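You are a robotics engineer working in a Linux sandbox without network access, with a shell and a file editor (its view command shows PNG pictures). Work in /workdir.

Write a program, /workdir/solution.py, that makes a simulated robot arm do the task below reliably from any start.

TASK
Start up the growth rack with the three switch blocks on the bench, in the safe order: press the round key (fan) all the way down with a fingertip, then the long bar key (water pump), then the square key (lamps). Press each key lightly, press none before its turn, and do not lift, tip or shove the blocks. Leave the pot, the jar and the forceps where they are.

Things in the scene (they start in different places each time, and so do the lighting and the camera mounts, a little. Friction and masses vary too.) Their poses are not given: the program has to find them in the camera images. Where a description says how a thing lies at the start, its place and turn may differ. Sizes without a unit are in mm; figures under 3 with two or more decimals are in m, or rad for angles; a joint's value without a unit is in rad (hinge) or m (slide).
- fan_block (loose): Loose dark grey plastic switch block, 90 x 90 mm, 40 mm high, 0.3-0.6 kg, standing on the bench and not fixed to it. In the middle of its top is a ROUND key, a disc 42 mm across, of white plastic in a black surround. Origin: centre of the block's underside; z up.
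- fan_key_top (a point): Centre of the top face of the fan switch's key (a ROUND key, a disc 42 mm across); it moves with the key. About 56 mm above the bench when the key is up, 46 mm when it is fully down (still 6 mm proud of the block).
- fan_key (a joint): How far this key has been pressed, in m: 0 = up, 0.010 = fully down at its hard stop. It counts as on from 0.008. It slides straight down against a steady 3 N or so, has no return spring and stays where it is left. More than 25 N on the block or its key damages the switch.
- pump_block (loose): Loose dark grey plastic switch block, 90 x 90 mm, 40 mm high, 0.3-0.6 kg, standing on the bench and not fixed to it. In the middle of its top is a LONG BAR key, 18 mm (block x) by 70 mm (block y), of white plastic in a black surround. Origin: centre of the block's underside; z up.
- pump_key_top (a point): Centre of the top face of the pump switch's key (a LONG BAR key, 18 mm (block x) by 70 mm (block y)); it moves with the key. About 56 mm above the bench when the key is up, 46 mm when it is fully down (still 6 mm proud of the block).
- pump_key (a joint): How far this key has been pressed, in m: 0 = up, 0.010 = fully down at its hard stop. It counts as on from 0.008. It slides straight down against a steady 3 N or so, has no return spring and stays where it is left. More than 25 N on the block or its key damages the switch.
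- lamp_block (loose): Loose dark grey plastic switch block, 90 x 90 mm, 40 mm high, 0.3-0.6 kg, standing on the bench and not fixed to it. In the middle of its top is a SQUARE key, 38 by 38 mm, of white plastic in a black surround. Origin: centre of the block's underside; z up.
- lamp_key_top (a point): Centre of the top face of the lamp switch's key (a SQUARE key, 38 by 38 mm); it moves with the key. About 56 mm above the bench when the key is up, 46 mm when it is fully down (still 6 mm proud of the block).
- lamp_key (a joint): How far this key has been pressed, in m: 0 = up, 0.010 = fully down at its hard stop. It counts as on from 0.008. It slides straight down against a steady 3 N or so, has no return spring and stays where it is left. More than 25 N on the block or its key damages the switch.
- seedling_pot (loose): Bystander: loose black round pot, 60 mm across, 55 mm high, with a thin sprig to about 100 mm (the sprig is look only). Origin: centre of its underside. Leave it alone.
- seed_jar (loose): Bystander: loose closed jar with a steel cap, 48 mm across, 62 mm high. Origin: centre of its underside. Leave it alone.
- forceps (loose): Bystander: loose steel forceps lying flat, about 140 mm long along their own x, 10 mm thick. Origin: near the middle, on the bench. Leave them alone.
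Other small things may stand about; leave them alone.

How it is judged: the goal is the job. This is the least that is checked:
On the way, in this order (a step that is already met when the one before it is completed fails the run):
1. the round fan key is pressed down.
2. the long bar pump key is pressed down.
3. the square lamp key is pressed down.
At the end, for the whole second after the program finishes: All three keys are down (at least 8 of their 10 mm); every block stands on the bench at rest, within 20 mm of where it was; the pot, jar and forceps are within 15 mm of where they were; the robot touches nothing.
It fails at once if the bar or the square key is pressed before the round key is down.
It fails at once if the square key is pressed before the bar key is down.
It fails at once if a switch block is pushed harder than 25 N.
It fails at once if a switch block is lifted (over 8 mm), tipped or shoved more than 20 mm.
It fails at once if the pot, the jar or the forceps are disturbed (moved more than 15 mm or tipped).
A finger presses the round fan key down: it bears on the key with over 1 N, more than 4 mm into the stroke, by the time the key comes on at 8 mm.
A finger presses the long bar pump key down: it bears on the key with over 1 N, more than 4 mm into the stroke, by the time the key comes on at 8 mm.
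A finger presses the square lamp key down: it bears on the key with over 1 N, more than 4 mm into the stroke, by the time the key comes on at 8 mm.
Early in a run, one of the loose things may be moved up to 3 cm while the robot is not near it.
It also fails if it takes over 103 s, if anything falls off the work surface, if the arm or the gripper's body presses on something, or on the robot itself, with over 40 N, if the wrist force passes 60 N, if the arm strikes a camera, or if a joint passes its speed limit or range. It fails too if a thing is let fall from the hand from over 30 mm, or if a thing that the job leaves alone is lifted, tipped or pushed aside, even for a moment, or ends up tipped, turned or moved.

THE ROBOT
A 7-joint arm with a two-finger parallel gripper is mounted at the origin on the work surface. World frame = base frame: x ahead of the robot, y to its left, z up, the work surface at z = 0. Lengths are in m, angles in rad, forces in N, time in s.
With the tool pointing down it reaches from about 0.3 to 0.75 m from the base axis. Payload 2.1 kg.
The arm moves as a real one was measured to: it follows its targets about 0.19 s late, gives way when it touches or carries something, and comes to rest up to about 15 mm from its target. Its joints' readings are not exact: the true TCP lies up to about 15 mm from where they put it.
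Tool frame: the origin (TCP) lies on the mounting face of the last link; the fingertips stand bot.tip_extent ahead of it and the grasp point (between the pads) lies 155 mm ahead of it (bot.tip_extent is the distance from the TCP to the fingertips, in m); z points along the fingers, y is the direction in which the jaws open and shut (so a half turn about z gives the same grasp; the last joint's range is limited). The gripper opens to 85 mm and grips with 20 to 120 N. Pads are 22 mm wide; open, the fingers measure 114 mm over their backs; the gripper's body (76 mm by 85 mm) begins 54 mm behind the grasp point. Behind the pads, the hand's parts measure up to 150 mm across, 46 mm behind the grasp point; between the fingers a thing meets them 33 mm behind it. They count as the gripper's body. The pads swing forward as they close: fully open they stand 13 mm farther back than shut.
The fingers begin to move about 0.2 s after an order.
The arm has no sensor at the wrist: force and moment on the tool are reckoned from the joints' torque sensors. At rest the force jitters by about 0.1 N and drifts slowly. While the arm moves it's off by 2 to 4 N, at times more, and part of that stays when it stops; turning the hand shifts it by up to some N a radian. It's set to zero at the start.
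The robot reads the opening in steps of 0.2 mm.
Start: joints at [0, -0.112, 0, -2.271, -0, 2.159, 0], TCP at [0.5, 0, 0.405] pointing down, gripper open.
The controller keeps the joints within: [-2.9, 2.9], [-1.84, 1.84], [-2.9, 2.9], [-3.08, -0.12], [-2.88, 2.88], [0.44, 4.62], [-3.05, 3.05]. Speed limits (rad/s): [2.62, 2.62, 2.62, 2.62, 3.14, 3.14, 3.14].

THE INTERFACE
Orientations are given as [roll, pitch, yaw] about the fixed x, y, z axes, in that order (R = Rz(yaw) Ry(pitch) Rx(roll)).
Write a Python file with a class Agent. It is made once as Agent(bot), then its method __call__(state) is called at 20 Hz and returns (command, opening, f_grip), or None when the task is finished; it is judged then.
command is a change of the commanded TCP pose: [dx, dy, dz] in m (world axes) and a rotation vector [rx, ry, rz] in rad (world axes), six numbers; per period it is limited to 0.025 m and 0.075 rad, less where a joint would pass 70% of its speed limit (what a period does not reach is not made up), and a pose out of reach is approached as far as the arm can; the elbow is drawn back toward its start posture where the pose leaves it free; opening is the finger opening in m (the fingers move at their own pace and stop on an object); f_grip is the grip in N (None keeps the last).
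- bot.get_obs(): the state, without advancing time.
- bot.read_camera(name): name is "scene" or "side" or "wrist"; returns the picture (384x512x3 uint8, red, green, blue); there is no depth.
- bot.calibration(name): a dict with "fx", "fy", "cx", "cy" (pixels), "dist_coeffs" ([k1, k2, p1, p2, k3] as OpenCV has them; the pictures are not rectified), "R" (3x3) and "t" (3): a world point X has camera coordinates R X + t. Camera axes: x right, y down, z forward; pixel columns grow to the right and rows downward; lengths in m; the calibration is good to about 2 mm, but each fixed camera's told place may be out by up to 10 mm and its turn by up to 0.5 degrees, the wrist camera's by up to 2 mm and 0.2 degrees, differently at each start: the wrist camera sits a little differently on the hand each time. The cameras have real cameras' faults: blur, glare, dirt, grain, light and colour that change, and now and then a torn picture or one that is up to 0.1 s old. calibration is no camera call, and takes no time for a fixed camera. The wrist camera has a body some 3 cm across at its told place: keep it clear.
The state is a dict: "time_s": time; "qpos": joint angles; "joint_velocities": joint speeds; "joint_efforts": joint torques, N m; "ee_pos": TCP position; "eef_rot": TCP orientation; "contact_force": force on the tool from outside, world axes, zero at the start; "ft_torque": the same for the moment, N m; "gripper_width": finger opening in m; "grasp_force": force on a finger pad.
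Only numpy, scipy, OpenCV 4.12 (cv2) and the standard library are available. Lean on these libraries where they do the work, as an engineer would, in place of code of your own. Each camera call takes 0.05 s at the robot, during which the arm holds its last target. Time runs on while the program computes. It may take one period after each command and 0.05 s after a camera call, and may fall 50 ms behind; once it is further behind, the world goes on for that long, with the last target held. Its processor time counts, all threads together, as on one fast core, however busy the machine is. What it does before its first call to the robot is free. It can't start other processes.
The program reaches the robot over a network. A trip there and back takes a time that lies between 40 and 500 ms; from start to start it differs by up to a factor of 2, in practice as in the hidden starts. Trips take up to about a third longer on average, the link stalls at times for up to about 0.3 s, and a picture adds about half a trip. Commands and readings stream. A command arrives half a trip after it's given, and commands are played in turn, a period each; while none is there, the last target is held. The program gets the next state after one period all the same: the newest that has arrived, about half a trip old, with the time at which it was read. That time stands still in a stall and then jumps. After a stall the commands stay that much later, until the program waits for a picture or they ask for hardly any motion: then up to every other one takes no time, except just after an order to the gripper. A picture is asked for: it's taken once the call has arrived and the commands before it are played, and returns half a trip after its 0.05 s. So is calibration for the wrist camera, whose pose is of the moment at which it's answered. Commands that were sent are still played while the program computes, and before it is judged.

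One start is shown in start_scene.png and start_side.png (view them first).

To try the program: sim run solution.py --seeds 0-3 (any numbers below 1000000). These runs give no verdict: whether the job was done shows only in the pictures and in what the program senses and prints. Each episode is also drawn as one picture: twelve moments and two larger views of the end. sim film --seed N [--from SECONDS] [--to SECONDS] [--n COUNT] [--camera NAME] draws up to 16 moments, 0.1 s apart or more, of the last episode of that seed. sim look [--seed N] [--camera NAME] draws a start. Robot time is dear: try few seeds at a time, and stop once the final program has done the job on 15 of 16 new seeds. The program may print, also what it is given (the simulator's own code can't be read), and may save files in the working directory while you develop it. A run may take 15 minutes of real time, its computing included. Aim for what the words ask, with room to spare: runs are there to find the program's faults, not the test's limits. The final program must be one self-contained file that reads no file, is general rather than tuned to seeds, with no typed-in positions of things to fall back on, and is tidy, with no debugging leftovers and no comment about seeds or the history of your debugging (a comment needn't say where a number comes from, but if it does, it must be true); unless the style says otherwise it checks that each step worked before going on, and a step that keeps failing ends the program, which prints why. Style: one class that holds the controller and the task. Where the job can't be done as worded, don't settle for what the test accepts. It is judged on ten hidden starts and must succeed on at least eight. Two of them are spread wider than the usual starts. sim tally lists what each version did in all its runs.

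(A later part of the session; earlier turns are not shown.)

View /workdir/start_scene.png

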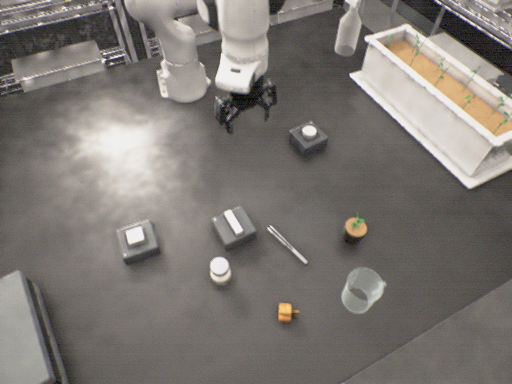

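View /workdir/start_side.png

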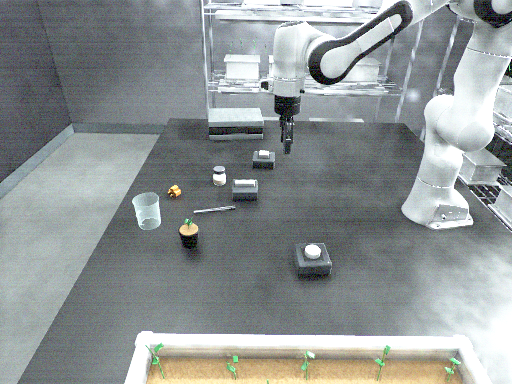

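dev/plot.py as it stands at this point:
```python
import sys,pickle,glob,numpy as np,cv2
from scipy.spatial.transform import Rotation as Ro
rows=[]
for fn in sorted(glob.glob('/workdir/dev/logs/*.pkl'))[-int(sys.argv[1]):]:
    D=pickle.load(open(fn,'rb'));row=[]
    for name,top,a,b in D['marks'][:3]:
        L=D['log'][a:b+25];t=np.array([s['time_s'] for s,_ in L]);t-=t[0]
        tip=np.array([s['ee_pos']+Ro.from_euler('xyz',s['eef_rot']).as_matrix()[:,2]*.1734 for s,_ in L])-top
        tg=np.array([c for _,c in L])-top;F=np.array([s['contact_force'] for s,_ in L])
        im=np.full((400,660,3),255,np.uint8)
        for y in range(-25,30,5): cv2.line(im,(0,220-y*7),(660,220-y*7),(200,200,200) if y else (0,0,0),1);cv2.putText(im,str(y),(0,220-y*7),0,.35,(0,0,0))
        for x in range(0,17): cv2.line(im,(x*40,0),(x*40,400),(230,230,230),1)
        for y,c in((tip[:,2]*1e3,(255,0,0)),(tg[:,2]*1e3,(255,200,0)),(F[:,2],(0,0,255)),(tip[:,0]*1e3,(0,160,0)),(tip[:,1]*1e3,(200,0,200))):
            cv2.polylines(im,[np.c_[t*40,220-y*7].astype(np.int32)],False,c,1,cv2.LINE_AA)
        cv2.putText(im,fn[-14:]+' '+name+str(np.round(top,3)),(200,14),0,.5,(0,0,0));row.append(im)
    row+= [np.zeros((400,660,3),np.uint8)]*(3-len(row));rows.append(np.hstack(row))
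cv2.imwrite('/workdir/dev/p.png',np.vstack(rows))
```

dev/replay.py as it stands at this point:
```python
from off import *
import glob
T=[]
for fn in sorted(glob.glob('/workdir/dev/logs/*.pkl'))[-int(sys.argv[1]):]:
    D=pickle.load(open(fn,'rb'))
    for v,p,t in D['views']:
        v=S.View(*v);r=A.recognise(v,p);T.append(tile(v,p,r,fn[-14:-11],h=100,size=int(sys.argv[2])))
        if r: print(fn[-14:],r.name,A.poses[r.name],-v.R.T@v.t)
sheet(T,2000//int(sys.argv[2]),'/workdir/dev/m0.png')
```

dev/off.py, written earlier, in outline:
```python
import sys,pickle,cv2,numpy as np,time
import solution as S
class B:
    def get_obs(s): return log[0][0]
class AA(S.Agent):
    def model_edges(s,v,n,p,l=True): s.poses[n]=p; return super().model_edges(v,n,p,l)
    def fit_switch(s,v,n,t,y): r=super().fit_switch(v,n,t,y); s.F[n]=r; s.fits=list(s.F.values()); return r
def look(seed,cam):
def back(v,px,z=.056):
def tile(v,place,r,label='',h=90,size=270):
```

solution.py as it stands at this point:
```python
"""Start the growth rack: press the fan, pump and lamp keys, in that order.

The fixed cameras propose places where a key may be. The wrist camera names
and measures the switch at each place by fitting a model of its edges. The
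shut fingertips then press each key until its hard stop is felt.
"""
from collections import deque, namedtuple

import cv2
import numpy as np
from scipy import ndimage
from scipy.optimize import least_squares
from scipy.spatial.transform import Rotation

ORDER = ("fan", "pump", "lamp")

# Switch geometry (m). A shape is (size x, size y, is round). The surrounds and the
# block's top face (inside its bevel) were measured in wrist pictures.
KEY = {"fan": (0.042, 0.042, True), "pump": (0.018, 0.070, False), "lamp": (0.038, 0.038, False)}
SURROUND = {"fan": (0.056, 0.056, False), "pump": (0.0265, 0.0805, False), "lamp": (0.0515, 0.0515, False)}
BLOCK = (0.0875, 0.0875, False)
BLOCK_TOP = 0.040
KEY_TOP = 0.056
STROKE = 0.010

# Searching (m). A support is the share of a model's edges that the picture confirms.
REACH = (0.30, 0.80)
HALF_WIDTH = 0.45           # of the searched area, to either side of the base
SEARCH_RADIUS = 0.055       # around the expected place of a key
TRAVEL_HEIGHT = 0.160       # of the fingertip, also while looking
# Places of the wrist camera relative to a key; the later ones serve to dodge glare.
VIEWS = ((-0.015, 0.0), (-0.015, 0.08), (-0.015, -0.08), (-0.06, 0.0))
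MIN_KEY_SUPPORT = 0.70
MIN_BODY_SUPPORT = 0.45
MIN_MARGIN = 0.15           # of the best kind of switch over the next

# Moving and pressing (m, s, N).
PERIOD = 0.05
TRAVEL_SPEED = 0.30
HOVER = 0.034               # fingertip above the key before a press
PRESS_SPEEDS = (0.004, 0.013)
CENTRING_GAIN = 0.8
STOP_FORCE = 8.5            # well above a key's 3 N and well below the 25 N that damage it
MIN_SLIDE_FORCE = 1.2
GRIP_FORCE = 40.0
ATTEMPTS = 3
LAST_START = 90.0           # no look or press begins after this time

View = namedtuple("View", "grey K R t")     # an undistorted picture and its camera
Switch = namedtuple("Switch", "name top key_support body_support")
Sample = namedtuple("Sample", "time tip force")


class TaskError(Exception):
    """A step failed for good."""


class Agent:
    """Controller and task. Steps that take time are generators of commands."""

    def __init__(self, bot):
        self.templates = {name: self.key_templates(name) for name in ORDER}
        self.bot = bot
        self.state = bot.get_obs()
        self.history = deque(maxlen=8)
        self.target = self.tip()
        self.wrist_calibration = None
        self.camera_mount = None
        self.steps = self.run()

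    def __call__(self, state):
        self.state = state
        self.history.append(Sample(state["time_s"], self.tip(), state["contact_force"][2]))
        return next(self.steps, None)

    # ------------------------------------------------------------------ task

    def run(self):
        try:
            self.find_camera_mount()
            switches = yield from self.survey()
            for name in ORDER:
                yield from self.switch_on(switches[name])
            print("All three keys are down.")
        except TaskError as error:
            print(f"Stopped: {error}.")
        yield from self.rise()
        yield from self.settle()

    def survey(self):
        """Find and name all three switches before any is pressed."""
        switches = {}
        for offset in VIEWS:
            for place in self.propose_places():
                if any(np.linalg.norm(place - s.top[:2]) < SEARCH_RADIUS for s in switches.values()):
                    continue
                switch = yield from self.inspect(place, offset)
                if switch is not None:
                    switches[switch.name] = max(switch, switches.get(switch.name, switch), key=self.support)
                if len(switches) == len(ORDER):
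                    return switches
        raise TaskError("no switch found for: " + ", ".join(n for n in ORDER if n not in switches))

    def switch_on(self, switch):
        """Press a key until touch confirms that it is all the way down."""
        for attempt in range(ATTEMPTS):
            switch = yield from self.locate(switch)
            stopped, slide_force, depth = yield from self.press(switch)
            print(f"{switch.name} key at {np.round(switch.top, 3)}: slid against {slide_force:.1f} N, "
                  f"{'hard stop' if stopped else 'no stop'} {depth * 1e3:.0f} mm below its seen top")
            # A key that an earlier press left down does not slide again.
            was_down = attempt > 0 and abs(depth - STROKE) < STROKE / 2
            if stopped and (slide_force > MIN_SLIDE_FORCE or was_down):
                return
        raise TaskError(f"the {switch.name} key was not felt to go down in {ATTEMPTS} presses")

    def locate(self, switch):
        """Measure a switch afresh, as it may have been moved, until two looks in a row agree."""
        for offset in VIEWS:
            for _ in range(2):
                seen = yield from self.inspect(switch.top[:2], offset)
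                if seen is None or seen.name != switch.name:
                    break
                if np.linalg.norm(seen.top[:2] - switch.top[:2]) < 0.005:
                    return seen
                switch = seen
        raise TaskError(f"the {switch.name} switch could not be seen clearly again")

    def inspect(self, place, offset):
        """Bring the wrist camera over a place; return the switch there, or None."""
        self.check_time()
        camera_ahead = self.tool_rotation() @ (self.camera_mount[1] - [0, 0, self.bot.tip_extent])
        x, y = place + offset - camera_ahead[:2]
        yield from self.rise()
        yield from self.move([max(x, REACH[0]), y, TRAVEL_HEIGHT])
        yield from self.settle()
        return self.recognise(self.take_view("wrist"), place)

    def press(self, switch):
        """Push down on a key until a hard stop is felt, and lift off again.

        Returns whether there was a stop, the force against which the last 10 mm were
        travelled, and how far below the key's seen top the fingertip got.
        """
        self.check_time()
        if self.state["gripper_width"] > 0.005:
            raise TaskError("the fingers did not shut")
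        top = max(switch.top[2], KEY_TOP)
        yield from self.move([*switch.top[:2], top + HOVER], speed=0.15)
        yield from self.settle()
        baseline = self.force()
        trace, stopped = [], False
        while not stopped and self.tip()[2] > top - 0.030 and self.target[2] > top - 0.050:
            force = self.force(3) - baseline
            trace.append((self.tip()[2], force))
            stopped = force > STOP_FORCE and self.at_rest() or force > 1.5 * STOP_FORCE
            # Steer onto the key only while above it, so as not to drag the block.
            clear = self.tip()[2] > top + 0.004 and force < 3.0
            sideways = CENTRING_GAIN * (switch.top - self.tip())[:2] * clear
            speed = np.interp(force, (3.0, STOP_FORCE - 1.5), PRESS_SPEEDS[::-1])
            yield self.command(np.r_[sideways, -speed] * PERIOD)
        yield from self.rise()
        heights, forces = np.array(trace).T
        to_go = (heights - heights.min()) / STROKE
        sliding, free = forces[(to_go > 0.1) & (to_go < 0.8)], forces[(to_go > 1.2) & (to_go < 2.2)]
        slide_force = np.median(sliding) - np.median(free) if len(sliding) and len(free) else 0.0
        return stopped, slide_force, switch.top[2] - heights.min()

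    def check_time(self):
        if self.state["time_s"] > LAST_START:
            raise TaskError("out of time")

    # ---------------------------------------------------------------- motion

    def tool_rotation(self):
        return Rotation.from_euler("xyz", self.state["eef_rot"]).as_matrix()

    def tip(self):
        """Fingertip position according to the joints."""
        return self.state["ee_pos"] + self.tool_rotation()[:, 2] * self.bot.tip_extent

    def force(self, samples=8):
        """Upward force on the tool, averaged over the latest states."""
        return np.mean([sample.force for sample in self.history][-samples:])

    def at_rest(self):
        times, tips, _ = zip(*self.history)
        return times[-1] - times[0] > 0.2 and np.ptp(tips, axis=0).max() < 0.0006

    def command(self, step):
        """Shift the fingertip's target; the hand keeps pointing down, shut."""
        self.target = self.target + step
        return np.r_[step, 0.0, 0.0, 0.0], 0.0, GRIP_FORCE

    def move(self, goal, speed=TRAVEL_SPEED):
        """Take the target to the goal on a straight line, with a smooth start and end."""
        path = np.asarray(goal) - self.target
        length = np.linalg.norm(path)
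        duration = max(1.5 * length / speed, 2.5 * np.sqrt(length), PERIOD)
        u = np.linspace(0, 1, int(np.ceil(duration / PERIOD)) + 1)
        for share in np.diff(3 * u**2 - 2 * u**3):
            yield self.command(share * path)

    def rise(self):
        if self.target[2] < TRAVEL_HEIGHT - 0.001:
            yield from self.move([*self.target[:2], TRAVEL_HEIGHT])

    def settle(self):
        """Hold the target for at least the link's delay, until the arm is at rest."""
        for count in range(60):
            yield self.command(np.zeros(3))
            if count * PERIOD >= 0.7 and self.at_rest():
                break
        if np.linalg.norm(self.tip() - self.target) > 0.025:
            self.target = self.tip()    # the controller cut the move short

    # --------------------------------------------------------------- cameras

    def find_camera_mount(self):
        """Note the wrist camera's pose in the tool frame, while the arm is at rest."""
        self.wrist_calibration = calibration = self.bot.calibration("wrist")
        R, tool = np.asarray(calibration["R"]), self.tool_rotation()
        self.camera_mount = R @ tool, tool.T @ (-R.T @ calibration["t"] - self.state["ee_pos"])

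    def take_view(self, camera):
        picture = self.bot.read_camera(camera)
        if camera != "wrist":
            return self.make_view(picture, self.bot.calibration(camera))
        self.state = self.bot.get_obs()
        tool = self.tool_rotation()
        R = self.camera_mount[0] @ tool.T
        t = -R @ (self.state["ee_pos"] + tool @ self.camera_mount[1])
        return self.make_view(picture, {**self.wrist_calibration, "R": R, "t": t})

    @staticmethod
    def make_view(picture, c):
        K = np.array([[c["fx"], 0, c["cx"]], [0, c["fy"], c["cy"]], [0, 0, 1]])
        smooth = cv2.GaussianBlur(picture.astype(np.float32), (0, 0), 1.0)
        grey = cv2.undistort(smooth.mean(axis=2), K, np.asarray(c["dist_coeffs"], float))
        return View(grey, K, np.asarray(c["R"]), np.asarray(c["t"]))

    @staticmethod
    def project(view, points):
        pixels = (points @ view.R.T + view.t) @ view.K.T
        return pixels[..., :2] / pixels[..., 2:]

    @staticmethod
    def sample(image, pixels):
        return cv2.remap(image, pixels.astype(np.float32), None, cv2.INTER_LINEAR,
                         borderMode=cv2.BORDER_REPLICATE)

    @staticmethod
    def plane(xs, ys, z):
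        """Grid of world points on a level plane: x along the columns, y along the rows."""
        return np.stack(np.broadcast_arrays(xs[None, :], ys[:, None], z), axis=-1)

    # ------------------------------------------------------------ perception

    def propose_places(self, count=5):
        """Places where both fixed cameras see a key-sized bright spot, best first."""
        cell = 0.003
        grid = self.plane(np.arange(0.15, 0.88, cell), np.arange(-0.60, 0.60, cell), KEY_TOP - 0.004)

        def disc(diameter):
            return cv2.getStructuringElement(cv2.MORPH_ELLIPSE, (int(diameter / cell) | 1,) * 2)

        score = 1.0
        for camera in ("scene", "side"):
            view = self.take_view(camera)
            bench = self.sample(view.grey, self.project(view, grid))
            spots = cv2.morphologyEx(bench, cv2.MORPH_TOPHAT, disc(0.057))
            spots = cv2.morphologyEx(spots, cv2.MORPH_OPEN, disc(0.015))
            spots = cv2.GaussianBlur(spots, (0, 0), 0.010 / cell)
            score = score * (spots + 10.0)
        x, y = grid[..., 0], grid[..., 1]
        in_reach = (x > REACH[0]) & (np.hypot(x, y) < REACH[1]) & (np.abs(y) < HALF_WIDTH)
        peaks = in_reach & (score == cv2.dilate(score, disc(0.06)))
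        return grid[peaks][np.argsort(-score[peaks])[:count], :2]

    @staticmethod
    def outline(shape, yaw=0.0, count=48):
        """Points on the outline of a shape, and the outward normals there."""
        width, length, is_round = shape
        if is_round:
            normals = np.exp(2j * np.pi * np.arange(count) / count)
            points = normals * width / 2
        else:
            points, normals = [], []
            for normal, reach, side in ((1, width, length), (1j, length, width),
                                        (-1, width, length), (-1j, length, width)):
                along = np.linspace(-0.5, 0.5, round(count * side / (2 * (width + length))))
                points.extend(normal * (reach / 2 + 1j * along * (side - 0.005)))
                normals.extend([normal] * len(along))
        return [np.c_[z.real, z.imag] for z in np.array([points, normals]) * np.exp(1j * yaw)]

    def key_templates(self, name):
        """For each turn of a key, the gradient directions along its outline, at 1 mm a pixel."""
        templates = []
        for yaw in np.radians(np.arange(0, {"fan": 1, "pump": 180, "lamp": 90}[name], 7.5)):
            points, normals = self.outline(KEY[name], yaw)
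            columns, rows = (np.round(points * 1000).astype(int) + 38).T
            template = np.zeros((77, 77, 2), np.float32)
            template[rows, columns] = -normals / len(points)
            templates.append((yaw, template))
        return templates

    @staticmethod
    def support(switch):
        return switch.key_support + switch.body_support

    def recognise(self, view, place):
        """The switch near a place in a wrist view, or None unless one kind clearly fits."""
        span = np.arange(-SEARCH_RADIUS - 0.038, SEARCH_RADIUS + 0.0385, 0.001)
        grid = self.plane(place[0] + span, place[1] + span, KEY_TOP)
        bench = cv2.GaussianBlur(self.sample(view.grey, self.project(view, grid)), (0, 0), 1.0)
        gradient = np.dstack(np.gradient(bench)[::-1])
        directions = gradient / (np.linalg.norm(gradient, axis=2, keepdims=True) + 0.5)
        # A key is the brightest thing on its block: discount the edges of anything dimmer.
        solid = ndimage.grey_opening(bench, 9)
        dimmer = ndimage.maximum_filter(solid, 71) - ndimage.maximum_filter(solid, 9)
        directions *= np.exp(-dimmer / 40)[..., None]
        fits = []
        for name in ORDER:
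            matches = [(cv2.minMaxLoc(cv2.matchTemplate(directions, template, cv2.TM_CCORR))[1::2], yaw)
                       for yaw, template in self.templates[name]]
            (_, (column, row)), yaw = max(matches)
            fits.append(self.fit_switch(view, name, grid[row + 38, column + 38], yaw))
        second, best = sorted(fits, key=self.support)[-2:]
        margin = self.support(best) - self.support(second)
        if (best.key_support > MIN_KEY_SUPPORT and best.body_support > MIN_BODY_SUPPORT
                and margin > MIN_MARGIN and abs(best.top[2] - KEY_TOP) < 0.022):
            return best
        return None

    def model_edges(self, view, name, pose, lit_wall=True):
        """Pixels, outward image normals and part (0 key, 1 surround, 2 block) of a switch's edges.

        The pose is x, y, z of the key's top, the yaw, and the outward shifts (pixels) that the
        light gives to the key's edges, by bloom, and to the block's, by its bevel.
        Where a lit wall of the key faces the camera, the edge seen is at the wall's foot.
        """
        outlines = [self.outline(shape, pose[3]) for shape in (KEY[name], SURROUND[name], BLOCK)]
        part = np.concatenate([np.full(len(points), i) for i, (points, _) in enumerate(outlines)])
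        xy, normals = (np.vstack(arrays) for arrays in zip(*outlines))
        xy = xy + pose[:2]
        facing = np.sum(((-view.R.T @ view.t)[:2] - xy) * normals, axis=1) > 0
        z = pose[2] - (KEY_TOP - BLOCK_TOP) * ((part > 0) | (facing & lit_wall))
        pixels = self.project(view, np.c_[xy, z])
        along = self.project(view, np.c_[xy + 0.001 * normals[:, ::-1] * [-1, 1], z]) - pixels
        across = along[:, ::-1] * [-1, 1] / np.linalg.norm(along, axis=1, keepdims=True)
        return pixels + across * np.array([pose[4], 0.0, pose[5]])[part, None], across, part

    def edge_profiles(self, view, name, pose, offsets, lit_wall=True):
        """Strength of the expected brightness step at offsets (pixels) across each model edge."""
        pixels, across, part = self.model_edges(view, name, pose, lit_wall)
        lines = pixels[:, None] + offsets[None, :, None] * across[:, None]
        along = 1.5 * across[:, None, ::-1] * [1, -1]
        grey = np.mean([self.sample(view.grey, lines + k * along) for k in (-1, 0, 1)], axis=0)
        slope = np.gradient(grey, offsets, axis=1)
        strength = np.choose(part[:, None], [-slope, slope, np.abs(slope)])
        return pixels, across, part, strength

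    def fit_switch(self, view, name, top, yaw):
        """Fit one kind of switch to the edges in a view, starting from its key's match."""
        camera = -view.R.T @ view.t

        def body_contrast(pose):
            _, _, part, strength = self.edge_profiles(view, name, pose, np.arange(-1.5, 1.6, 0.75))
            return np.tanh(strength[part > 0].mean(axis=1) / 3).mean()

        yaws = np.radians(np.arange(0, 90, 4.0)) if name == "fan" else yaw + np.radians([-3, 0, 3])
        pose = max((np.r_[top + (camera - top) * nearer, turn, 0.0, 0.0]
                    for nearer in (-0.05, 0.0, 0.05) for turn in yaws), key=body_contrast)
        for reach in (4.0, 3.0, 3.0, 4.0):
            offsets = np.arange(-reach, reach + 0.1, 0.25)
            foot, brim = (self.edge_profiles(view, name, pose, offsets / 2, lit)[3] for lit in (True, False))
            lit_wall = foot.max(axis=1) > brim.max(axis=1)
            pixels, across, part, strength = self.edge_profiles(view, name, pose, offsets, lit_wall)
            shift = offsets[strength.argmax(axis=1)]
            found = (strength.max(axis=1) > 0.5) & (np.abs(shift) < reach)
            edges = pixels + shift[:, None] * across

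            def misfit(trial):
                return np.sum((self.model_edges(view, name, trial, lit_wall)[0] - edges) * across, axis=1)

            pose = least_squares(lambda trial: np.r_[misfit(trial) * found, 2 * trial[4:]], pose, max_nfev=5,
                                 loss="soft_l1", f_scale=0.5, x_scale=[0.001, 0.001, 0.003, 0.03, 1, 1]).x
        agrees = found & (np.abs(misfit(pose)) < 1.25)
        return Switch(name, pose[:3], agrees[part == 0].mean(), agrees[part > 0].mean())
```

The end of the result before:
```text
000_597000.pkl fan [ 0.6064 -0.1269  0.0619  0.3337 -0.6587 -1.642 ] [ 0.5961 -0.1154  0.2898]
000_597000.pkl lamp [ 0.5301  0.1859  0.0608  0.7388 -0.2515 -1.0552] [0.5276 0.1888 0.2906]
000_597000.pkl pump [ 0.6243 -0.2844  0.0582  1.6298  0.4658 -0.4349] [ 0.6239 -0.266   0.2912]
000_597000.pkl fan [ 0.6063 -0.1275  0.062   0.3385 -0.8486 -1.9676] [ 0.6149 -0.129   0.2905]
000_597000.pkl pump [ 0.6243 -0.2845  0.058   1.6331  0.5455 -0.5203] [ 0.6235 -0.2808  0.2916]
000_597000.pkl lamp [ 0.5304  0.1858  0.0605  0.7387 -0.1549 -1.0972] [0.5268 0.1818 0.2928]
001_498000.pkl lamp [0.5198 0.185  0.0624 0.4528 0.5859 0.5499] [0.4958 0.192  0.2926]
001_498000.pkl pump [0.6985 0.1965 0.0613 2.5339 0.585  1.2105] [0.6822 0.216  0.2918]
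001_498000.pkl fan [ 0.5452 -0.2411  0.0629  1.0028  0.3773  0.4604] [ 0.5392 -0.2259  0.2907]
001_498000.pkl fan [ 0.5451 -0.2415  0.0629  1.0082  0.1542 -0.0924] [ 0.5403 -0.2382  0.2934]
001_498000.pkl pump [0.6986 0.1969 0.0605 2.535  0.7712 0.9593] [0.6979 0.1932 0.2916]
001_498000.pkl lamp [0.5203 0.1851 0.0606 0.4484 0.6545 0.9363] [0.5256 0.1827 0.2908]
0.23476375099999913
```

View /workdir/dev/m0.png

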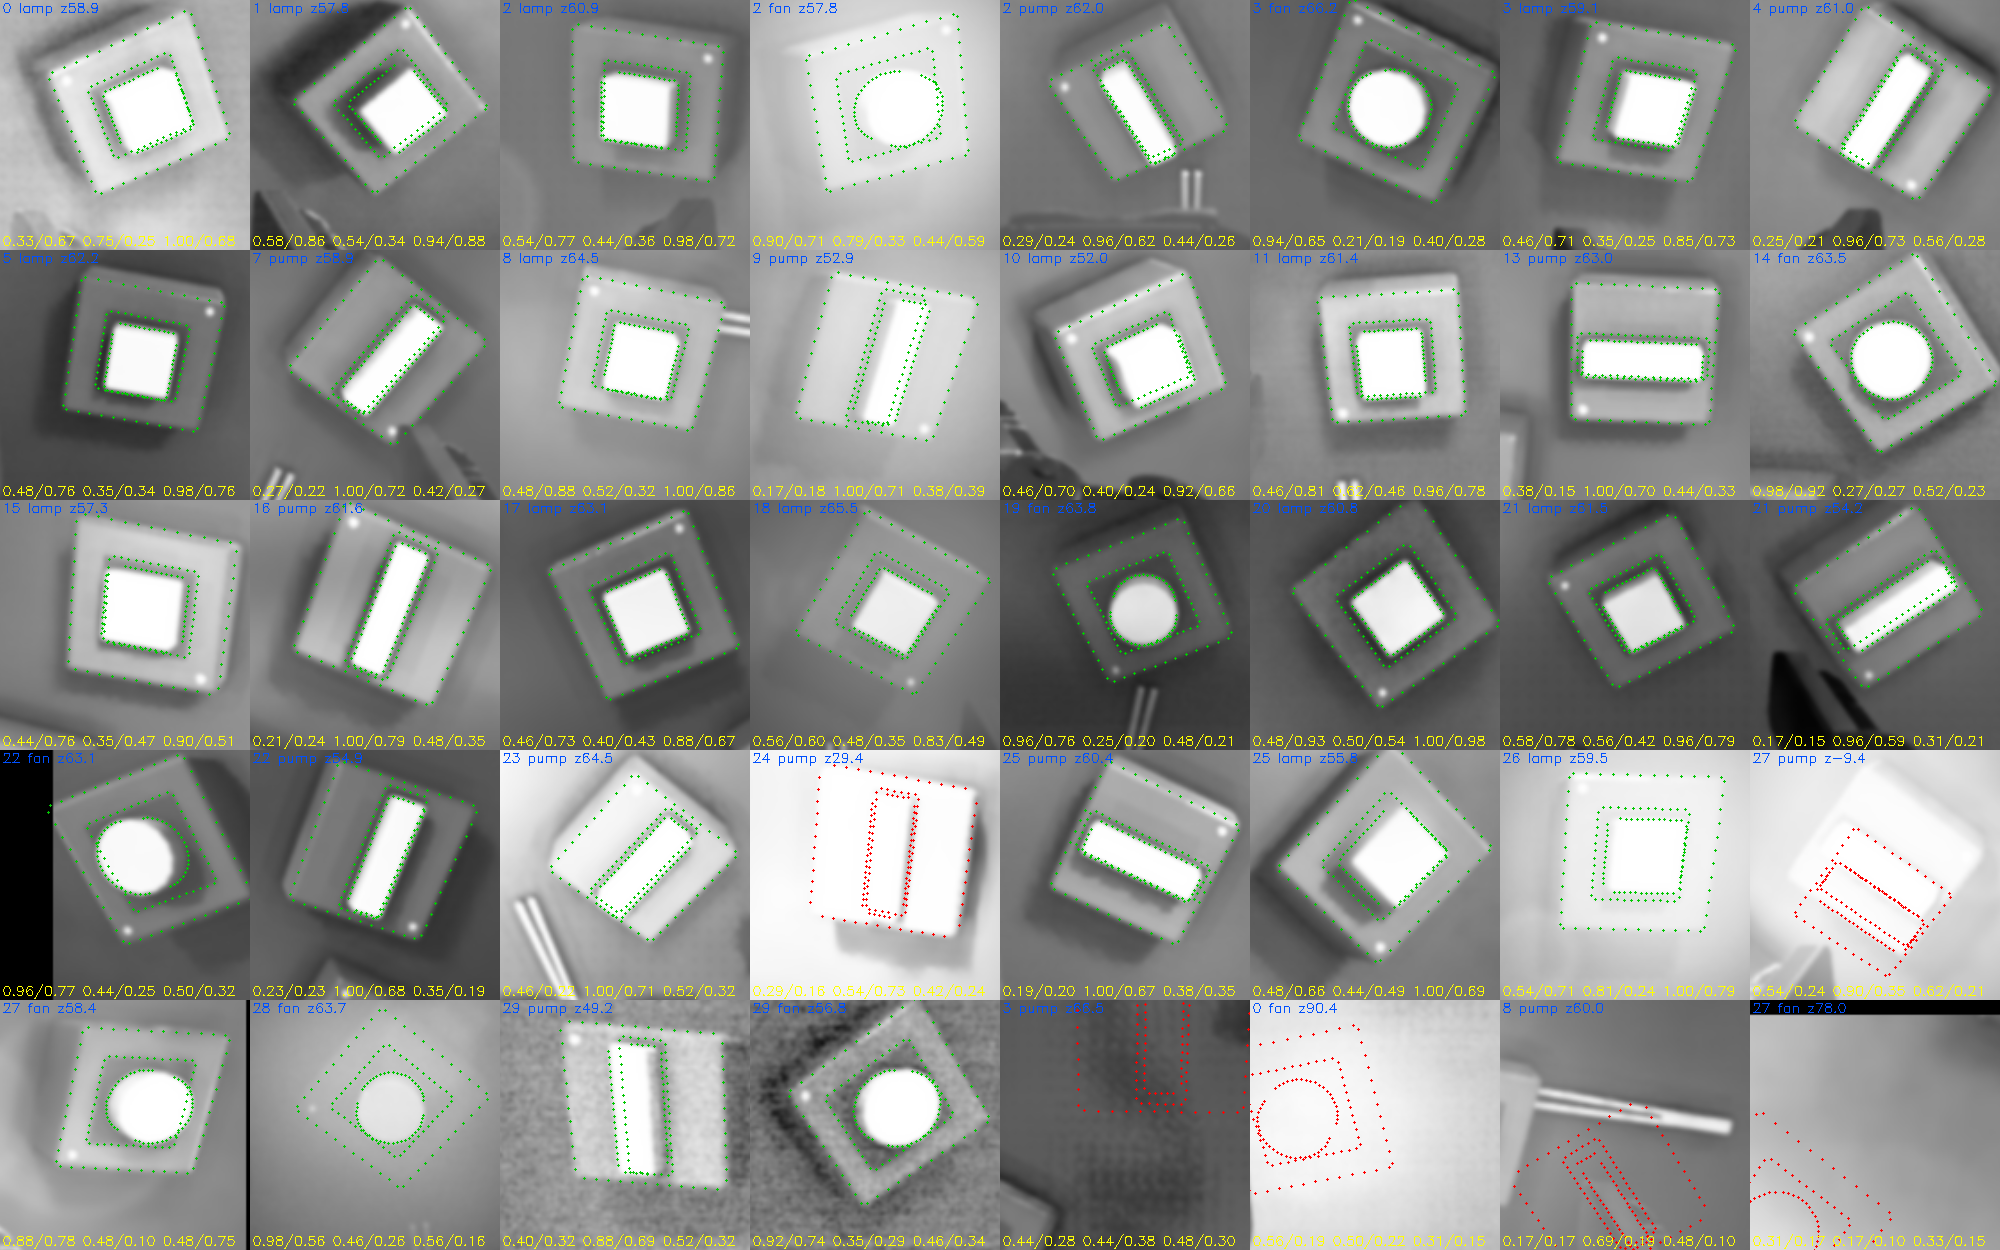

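```bash
cd /workdir; sed -i 's/abs(best.top\[2\] - KEY_TOP) < 0.022/abs(best.top[2] - KEY_TOP) < 0.026/' solution.py; cat solution.py dev/tail.py > dev/logged.py; sim run dev/logged.py --seeds 24,27,13,7; python3 dev/plot.py 4; cd dev; python3 replay.py 4 285 >/dev/null
```

View /workdir/dev/p.png

View /workdir/dev/m0.png

```text
seed 24: ran (58.56 s, 1.77 s of it while the program computed)
  peaks (forces smoothed over 0.04 s; joint_speed as a share of its limit): {'wrist_N': 12.26, 'joint_speed': 0.59}
  printed:
    t4.9 [0.414 0.3  ] ('fan', array([0.426 , 0.3052, 0.0561]), 0.98, 0.85)
    t10.6 [ 0.615 -0.282] ('lamp', array([ 0.6195, -0.2878,  0.0619]), 1.0, 0.81)
    t14.0 [ 0.723 -0.219] None
    t18.0 [ 0.477 -0.069] ('pump', array([ 0.486 , -0.0716,  0.0567]), 1.0, 0.81)
    t22.2 [0.426 0.305] ('fan', array([0.4255, 0.3055, 0.0593]), 1.0, 0.88)
    fan key at [0.425 0.306 0.059]: slid against 2.5 N, hard stop 8 mm below its seen top
    t34.5 [ 0.486 -0.072] ('pump', array([ 0.4862, -0.071 ,  0.0571]), 1.0, 0.82)
    pump key at [ 0.486 -0.071  0.057]: slid against 2.2 N, hard stop 6 mm below its seen top
    t45.9 [ 0.62  -0.288] ('lamp', array([ 0.6197, -0.2875,  0.0628]), 1.0, 0.77)
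    lamp key at [ 0.62  -0.287  0.063]: slid against 3.8 N, hard stop 11 mm below its seen top
    All three keys are down.
    /workdir/dev/logs/002_414000.pkl
seed 27: ran (66.43 s, 2.08 s of it while the program computed)
  peaks (forces smoothed over 0.04 s; joint_speed as a share of its limit): {'wrist_N': 10.95, 'joint_speed': 0.57}
  printed:
    t5.4 [0.504 0.234] ('fan', array([0.5174, 0.232 , 0.0614]), 1.0, 0.83)
    t10.4 [ 0.759 -0.159] None
    t14.7 [ 0.516 -0.06 ] ('pump', array([ 0.5323, -0.0717,  0.0598]), 1.0, 0.82)
    t19.4 [0.735 0.138] None
    t24.1 [ 0.606 -0.204] ('lamp', array([ 0.619 , -0.2173,  0.0628]), 1.0, 0.74)
    t29.0 [0.517 0.232] ('fan', array([0.5176, 0.2319, 0.0601]), 1.0, 0.85)
    fan key at [0.518 0.232 0.06 ]: slid against 2.5 N, hard stop 9 mm below its seen top
    t41.8 [ 0.532 -0.072] ('pump', array([ 0.5324, -0.0711,  0.0589]), 1.0, 0.77)
    pump key at [ 0.532 -0.071  0.059]: slid against 3.4 N, hard stop 8 mm below its seen top
    t54.0 [ 0.619 -0.217] ('lamp', array([ 0.6192, -0.2172,  0.0622]), 1.0, 0.82)
    lamp key at [ 0.619 -0.217  0.062]: slid against 4.1 N, hard stop 10 mm below its seen top
    All three keys are down.
    /workdir/dev/logs/004_504000.pkl
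seed 13: ran (60.53 s, 2.05 s of it while the program computed)
  peaks (forces smoothed over 0.04 s; joint_speed as a share of its limit): {'wrist_N': 10.26, 'joint_speed': 0.52}
  printed:
    t5.0 [0.63  0.276] ('lamp', array([0.648 , 0.2754, 0.0629]), 1.0, 0.93)
    t9.6 [ 0.606 -0.123] ('fan', array([ 0.6198, -0.1288,  0.0629]), 1.0, 0.83)
    t12.8 [ 0.717 -0.174] None
    t16.9 [0.759 0.222] None
    t21.1 [0.552 0.   ] ('pump', array([0.529 , 0.003 , 0.0592]), 1.0, 0.83)
    t25.1 [ 0.62  -0.129] ('fan', array([ 0.6198, -0.1283,  0.0628]), 1.0, 0.73)
    fan key at [ 0.62  -0.128  0.063]: slid against 3.2 N, hard stop 11 mm below its seen top
    t37.0 [0.529 0.003] ('pump', array([0.5291, 0.0024, 0.0591]), 1.0, 0.77)
    pump key at [0.529 0.002 0.059]: slid against 2.3 N, hard stop 8 mm below its seen top
    t49.1 [0.648 0.275] ('lamp', array([0.6479, 0.2759, 0.0625]), 1.0, 0.91)
    lamp key at [0.648 0.276 0.062]: slid against 3.1 N, hard stop 10 mm below its seen top
    All three keys are down.
    /workdir/dev/logs/003_630000.pkl
seed 7: ran (71.21 s, 1.8 s of it while the program computed)
  peaks (forces smoothed over 0.04 s; joint_speed as a share of its limit): {'wrist_N': 14.59, 'joint_speed': 0.31}
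  printed:
    t5.8 [0.468 0.261] ('lamp', array([0.4845, 0.2555, 0.0625]), 0.98, 0.79)
    t11.9 [ 0.657 -0.237] ('fan', array([ 0.6669, -0.2514,  0.0643]), 1.0, 0.79)
    t16.6 [0.522 0.105] ('pump', array([0.5404, 0.0947, 0.0598]), 1.0, 0.79)
    t21.3 [ 0.667 -0.251] ('fan', array([ 0.6672, -0.251 ,  0.0635]), 1.0, 0.72)
    fan key at [ 0.667 -0.251  0.063]: slid against 2.7 N, hard stop 11 mm below its seen top
    t35.6 [0.54  0.095] ('pump', array([0.5406, 0.0945, 0.0588]), 1.0, 0.93)
    pump key at [0.541 0.094 0.059]: slid against 2.9 N, hard stop 8 mm below its seen top
    t47.9 [0.484 0.255] ('lamp', array([0.4845, 0.2557, 0.0617]), 1.0, 0.85)
    lamp key at [0.484 0.256 0.062]: slid against 0.9 N, hard stop 11 mm below its seen top
    t59.8 [0.484 0.256] ('lamp', array([0.4845, 0.2561, 0.0614]), 1.0, 0.73)
    lamp key at [0.485 0.256 0.061]: slid against -0.3 N, hard stop 10 mm below its seen top
    All three keys are down.
    /workdir/dev/logs/005_468000.pkl
seed 7 drawn, picture: /workdir/pics/film_7_7.png
seed 13 drawn, picture: /workdir/pics/film_7_13.png
seed 24 drawn, picture: /workdir/pics/film_7_24.png
seed 27 drawn, picture: /workdir/pics/film_7_27.png
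4 run
```

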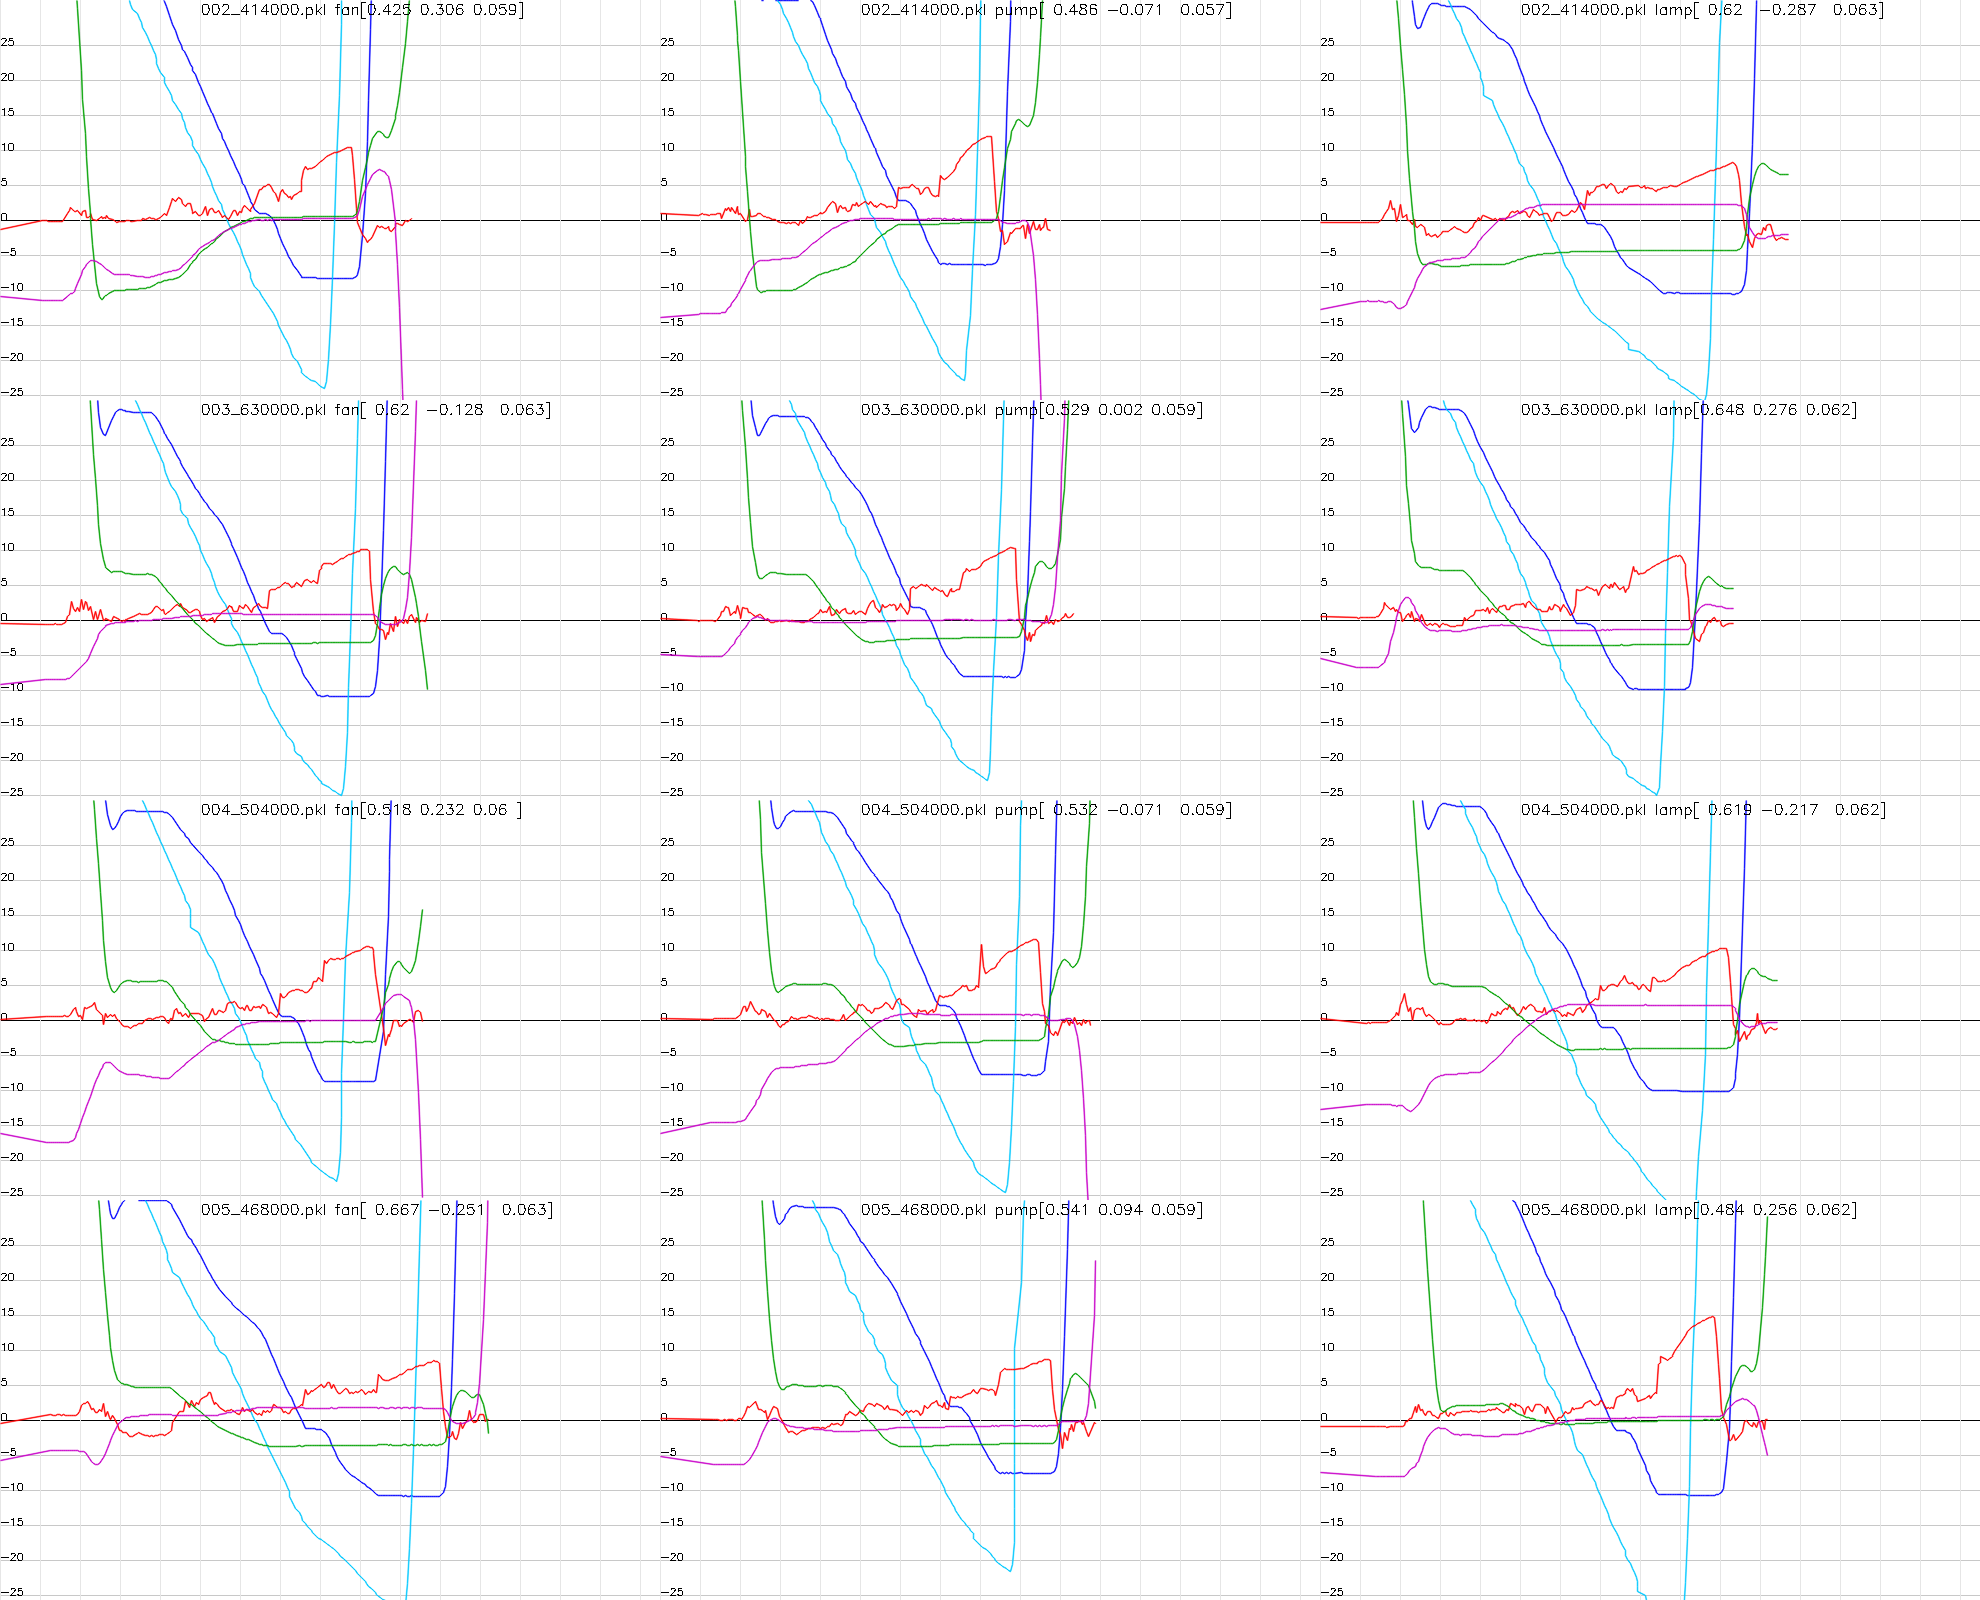

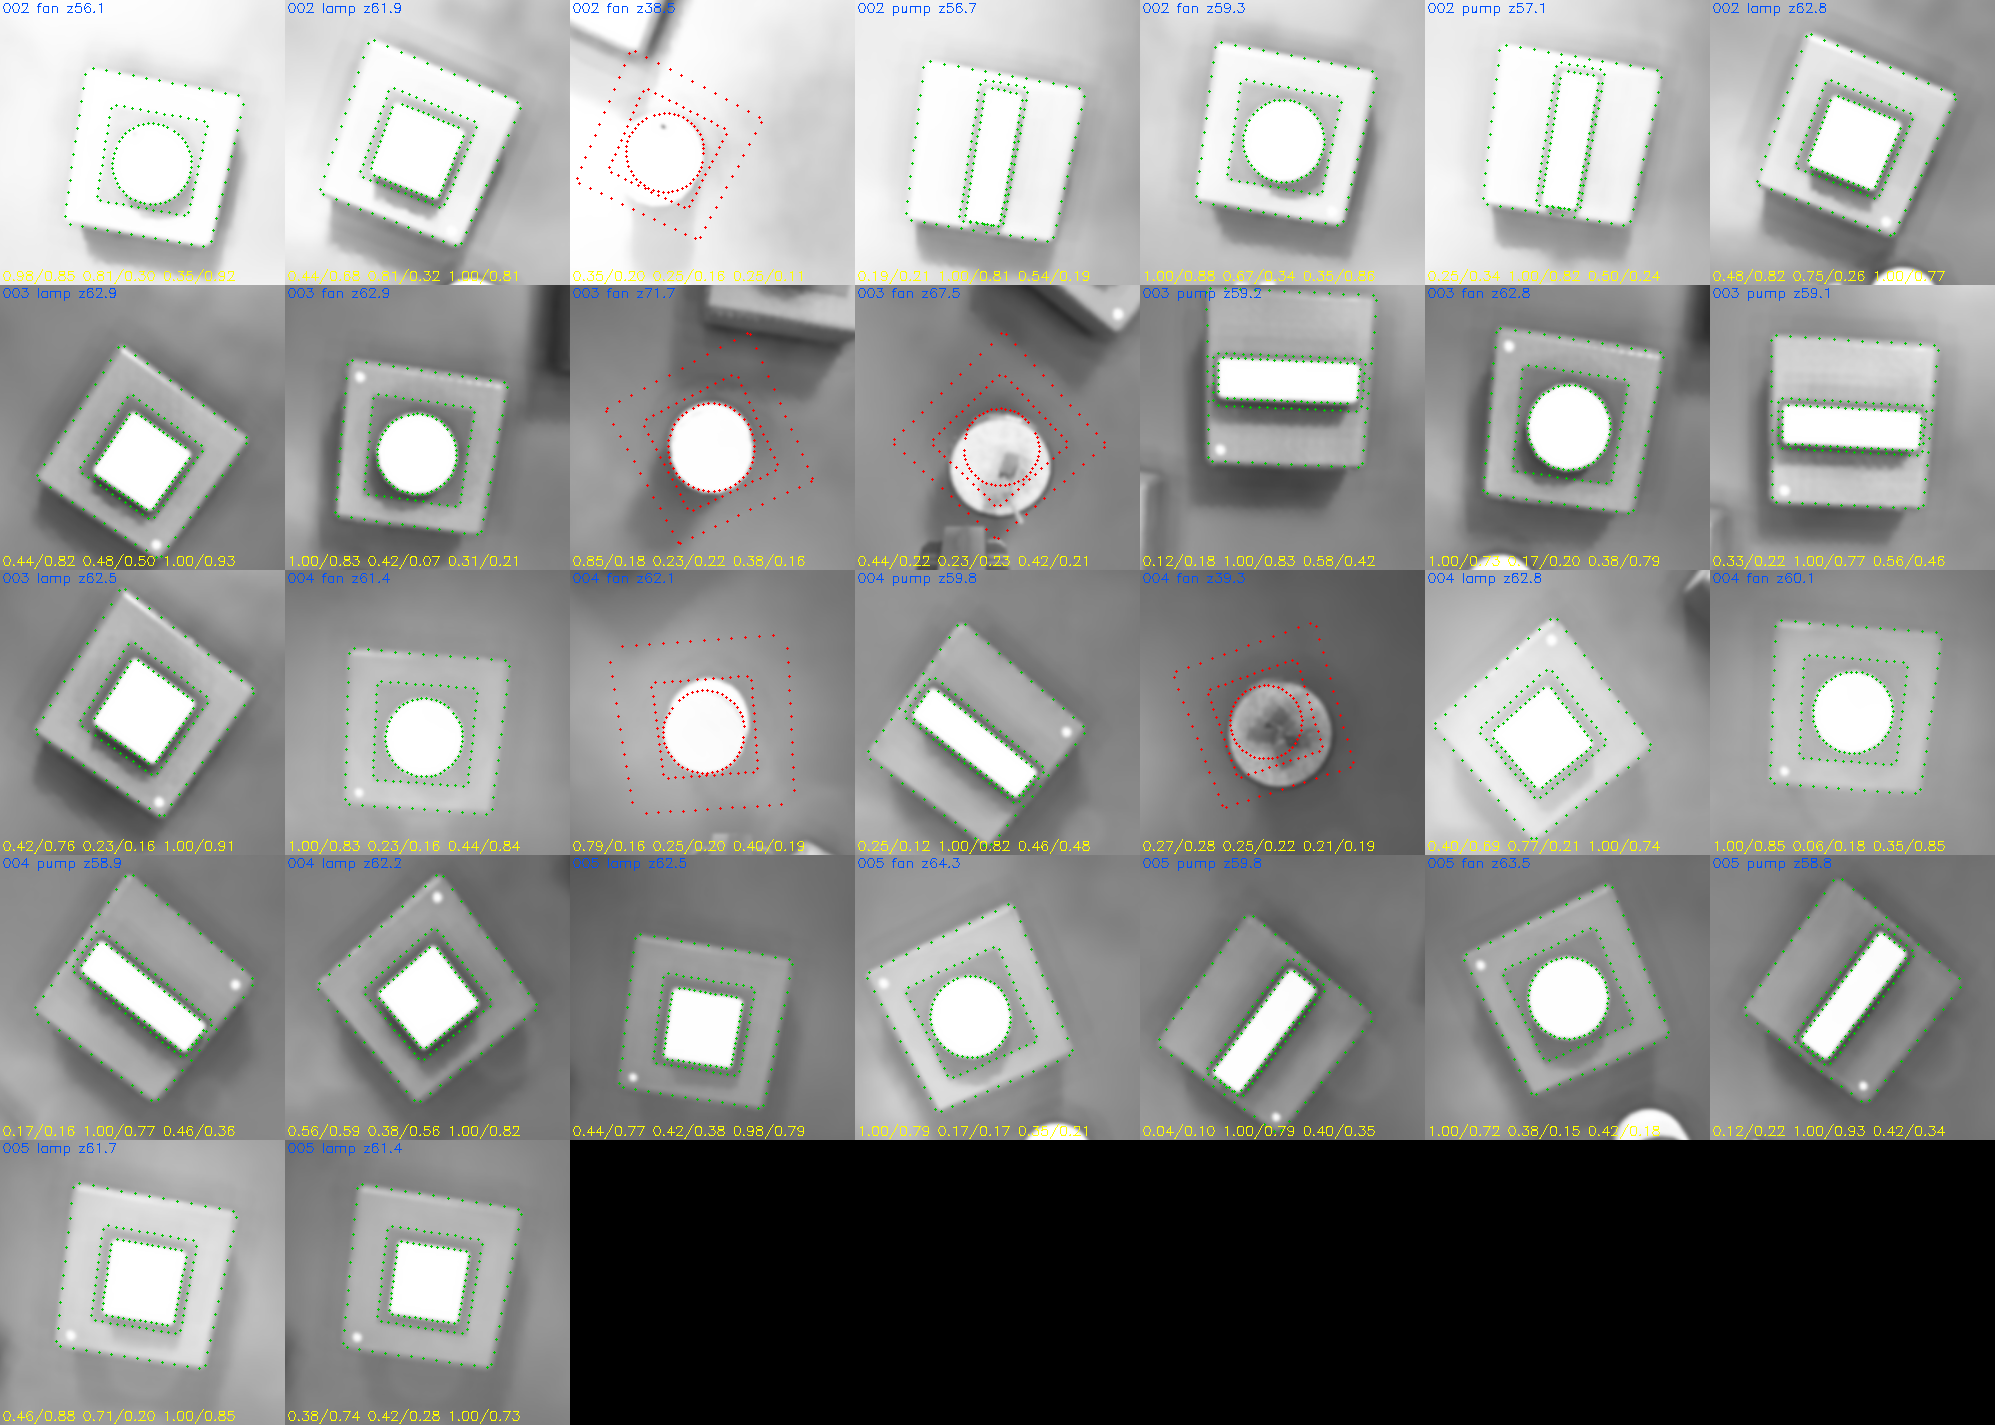

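```bash
cd /workdir; cat > dev/maps.py <<'E'
from off import *
import glob
T=[]
for fn in sorted(glob.glob('/workdir/dev/logs/*.pkl'))[2:]:
    D=pickle.load(open(fn,'rb'));cell=.003
    grid=A.plane(np.arange(.25,.88,cell),np.arange(-.45,.45,cell),.052)
    disc=lambda d:cv2.getStructuringElement(cv2.MORPH_ELLIPSE,(int(d/cell)|1,)*2)
    row=[]
    for v in D['fixed'][:2]:
        v=S.View(*v);b=A.sample(v.grey,A.project(v,grid))
        s=cv2.morphologyEx(cv2.morphologyEx(b,cv2.MORPH_TOPHAT,disc(.057)),cv2.MORPH_OPEN,disc(.015))
        row+=[b,s*2]
    T.append(np.clip(np.hstack(row),0,255).astype(np.uint8))
sheet(T,2,'/workdir/dev/m0.png')
E
cd dev; python3 maps.py
```

View /workdir/dev/m0.png

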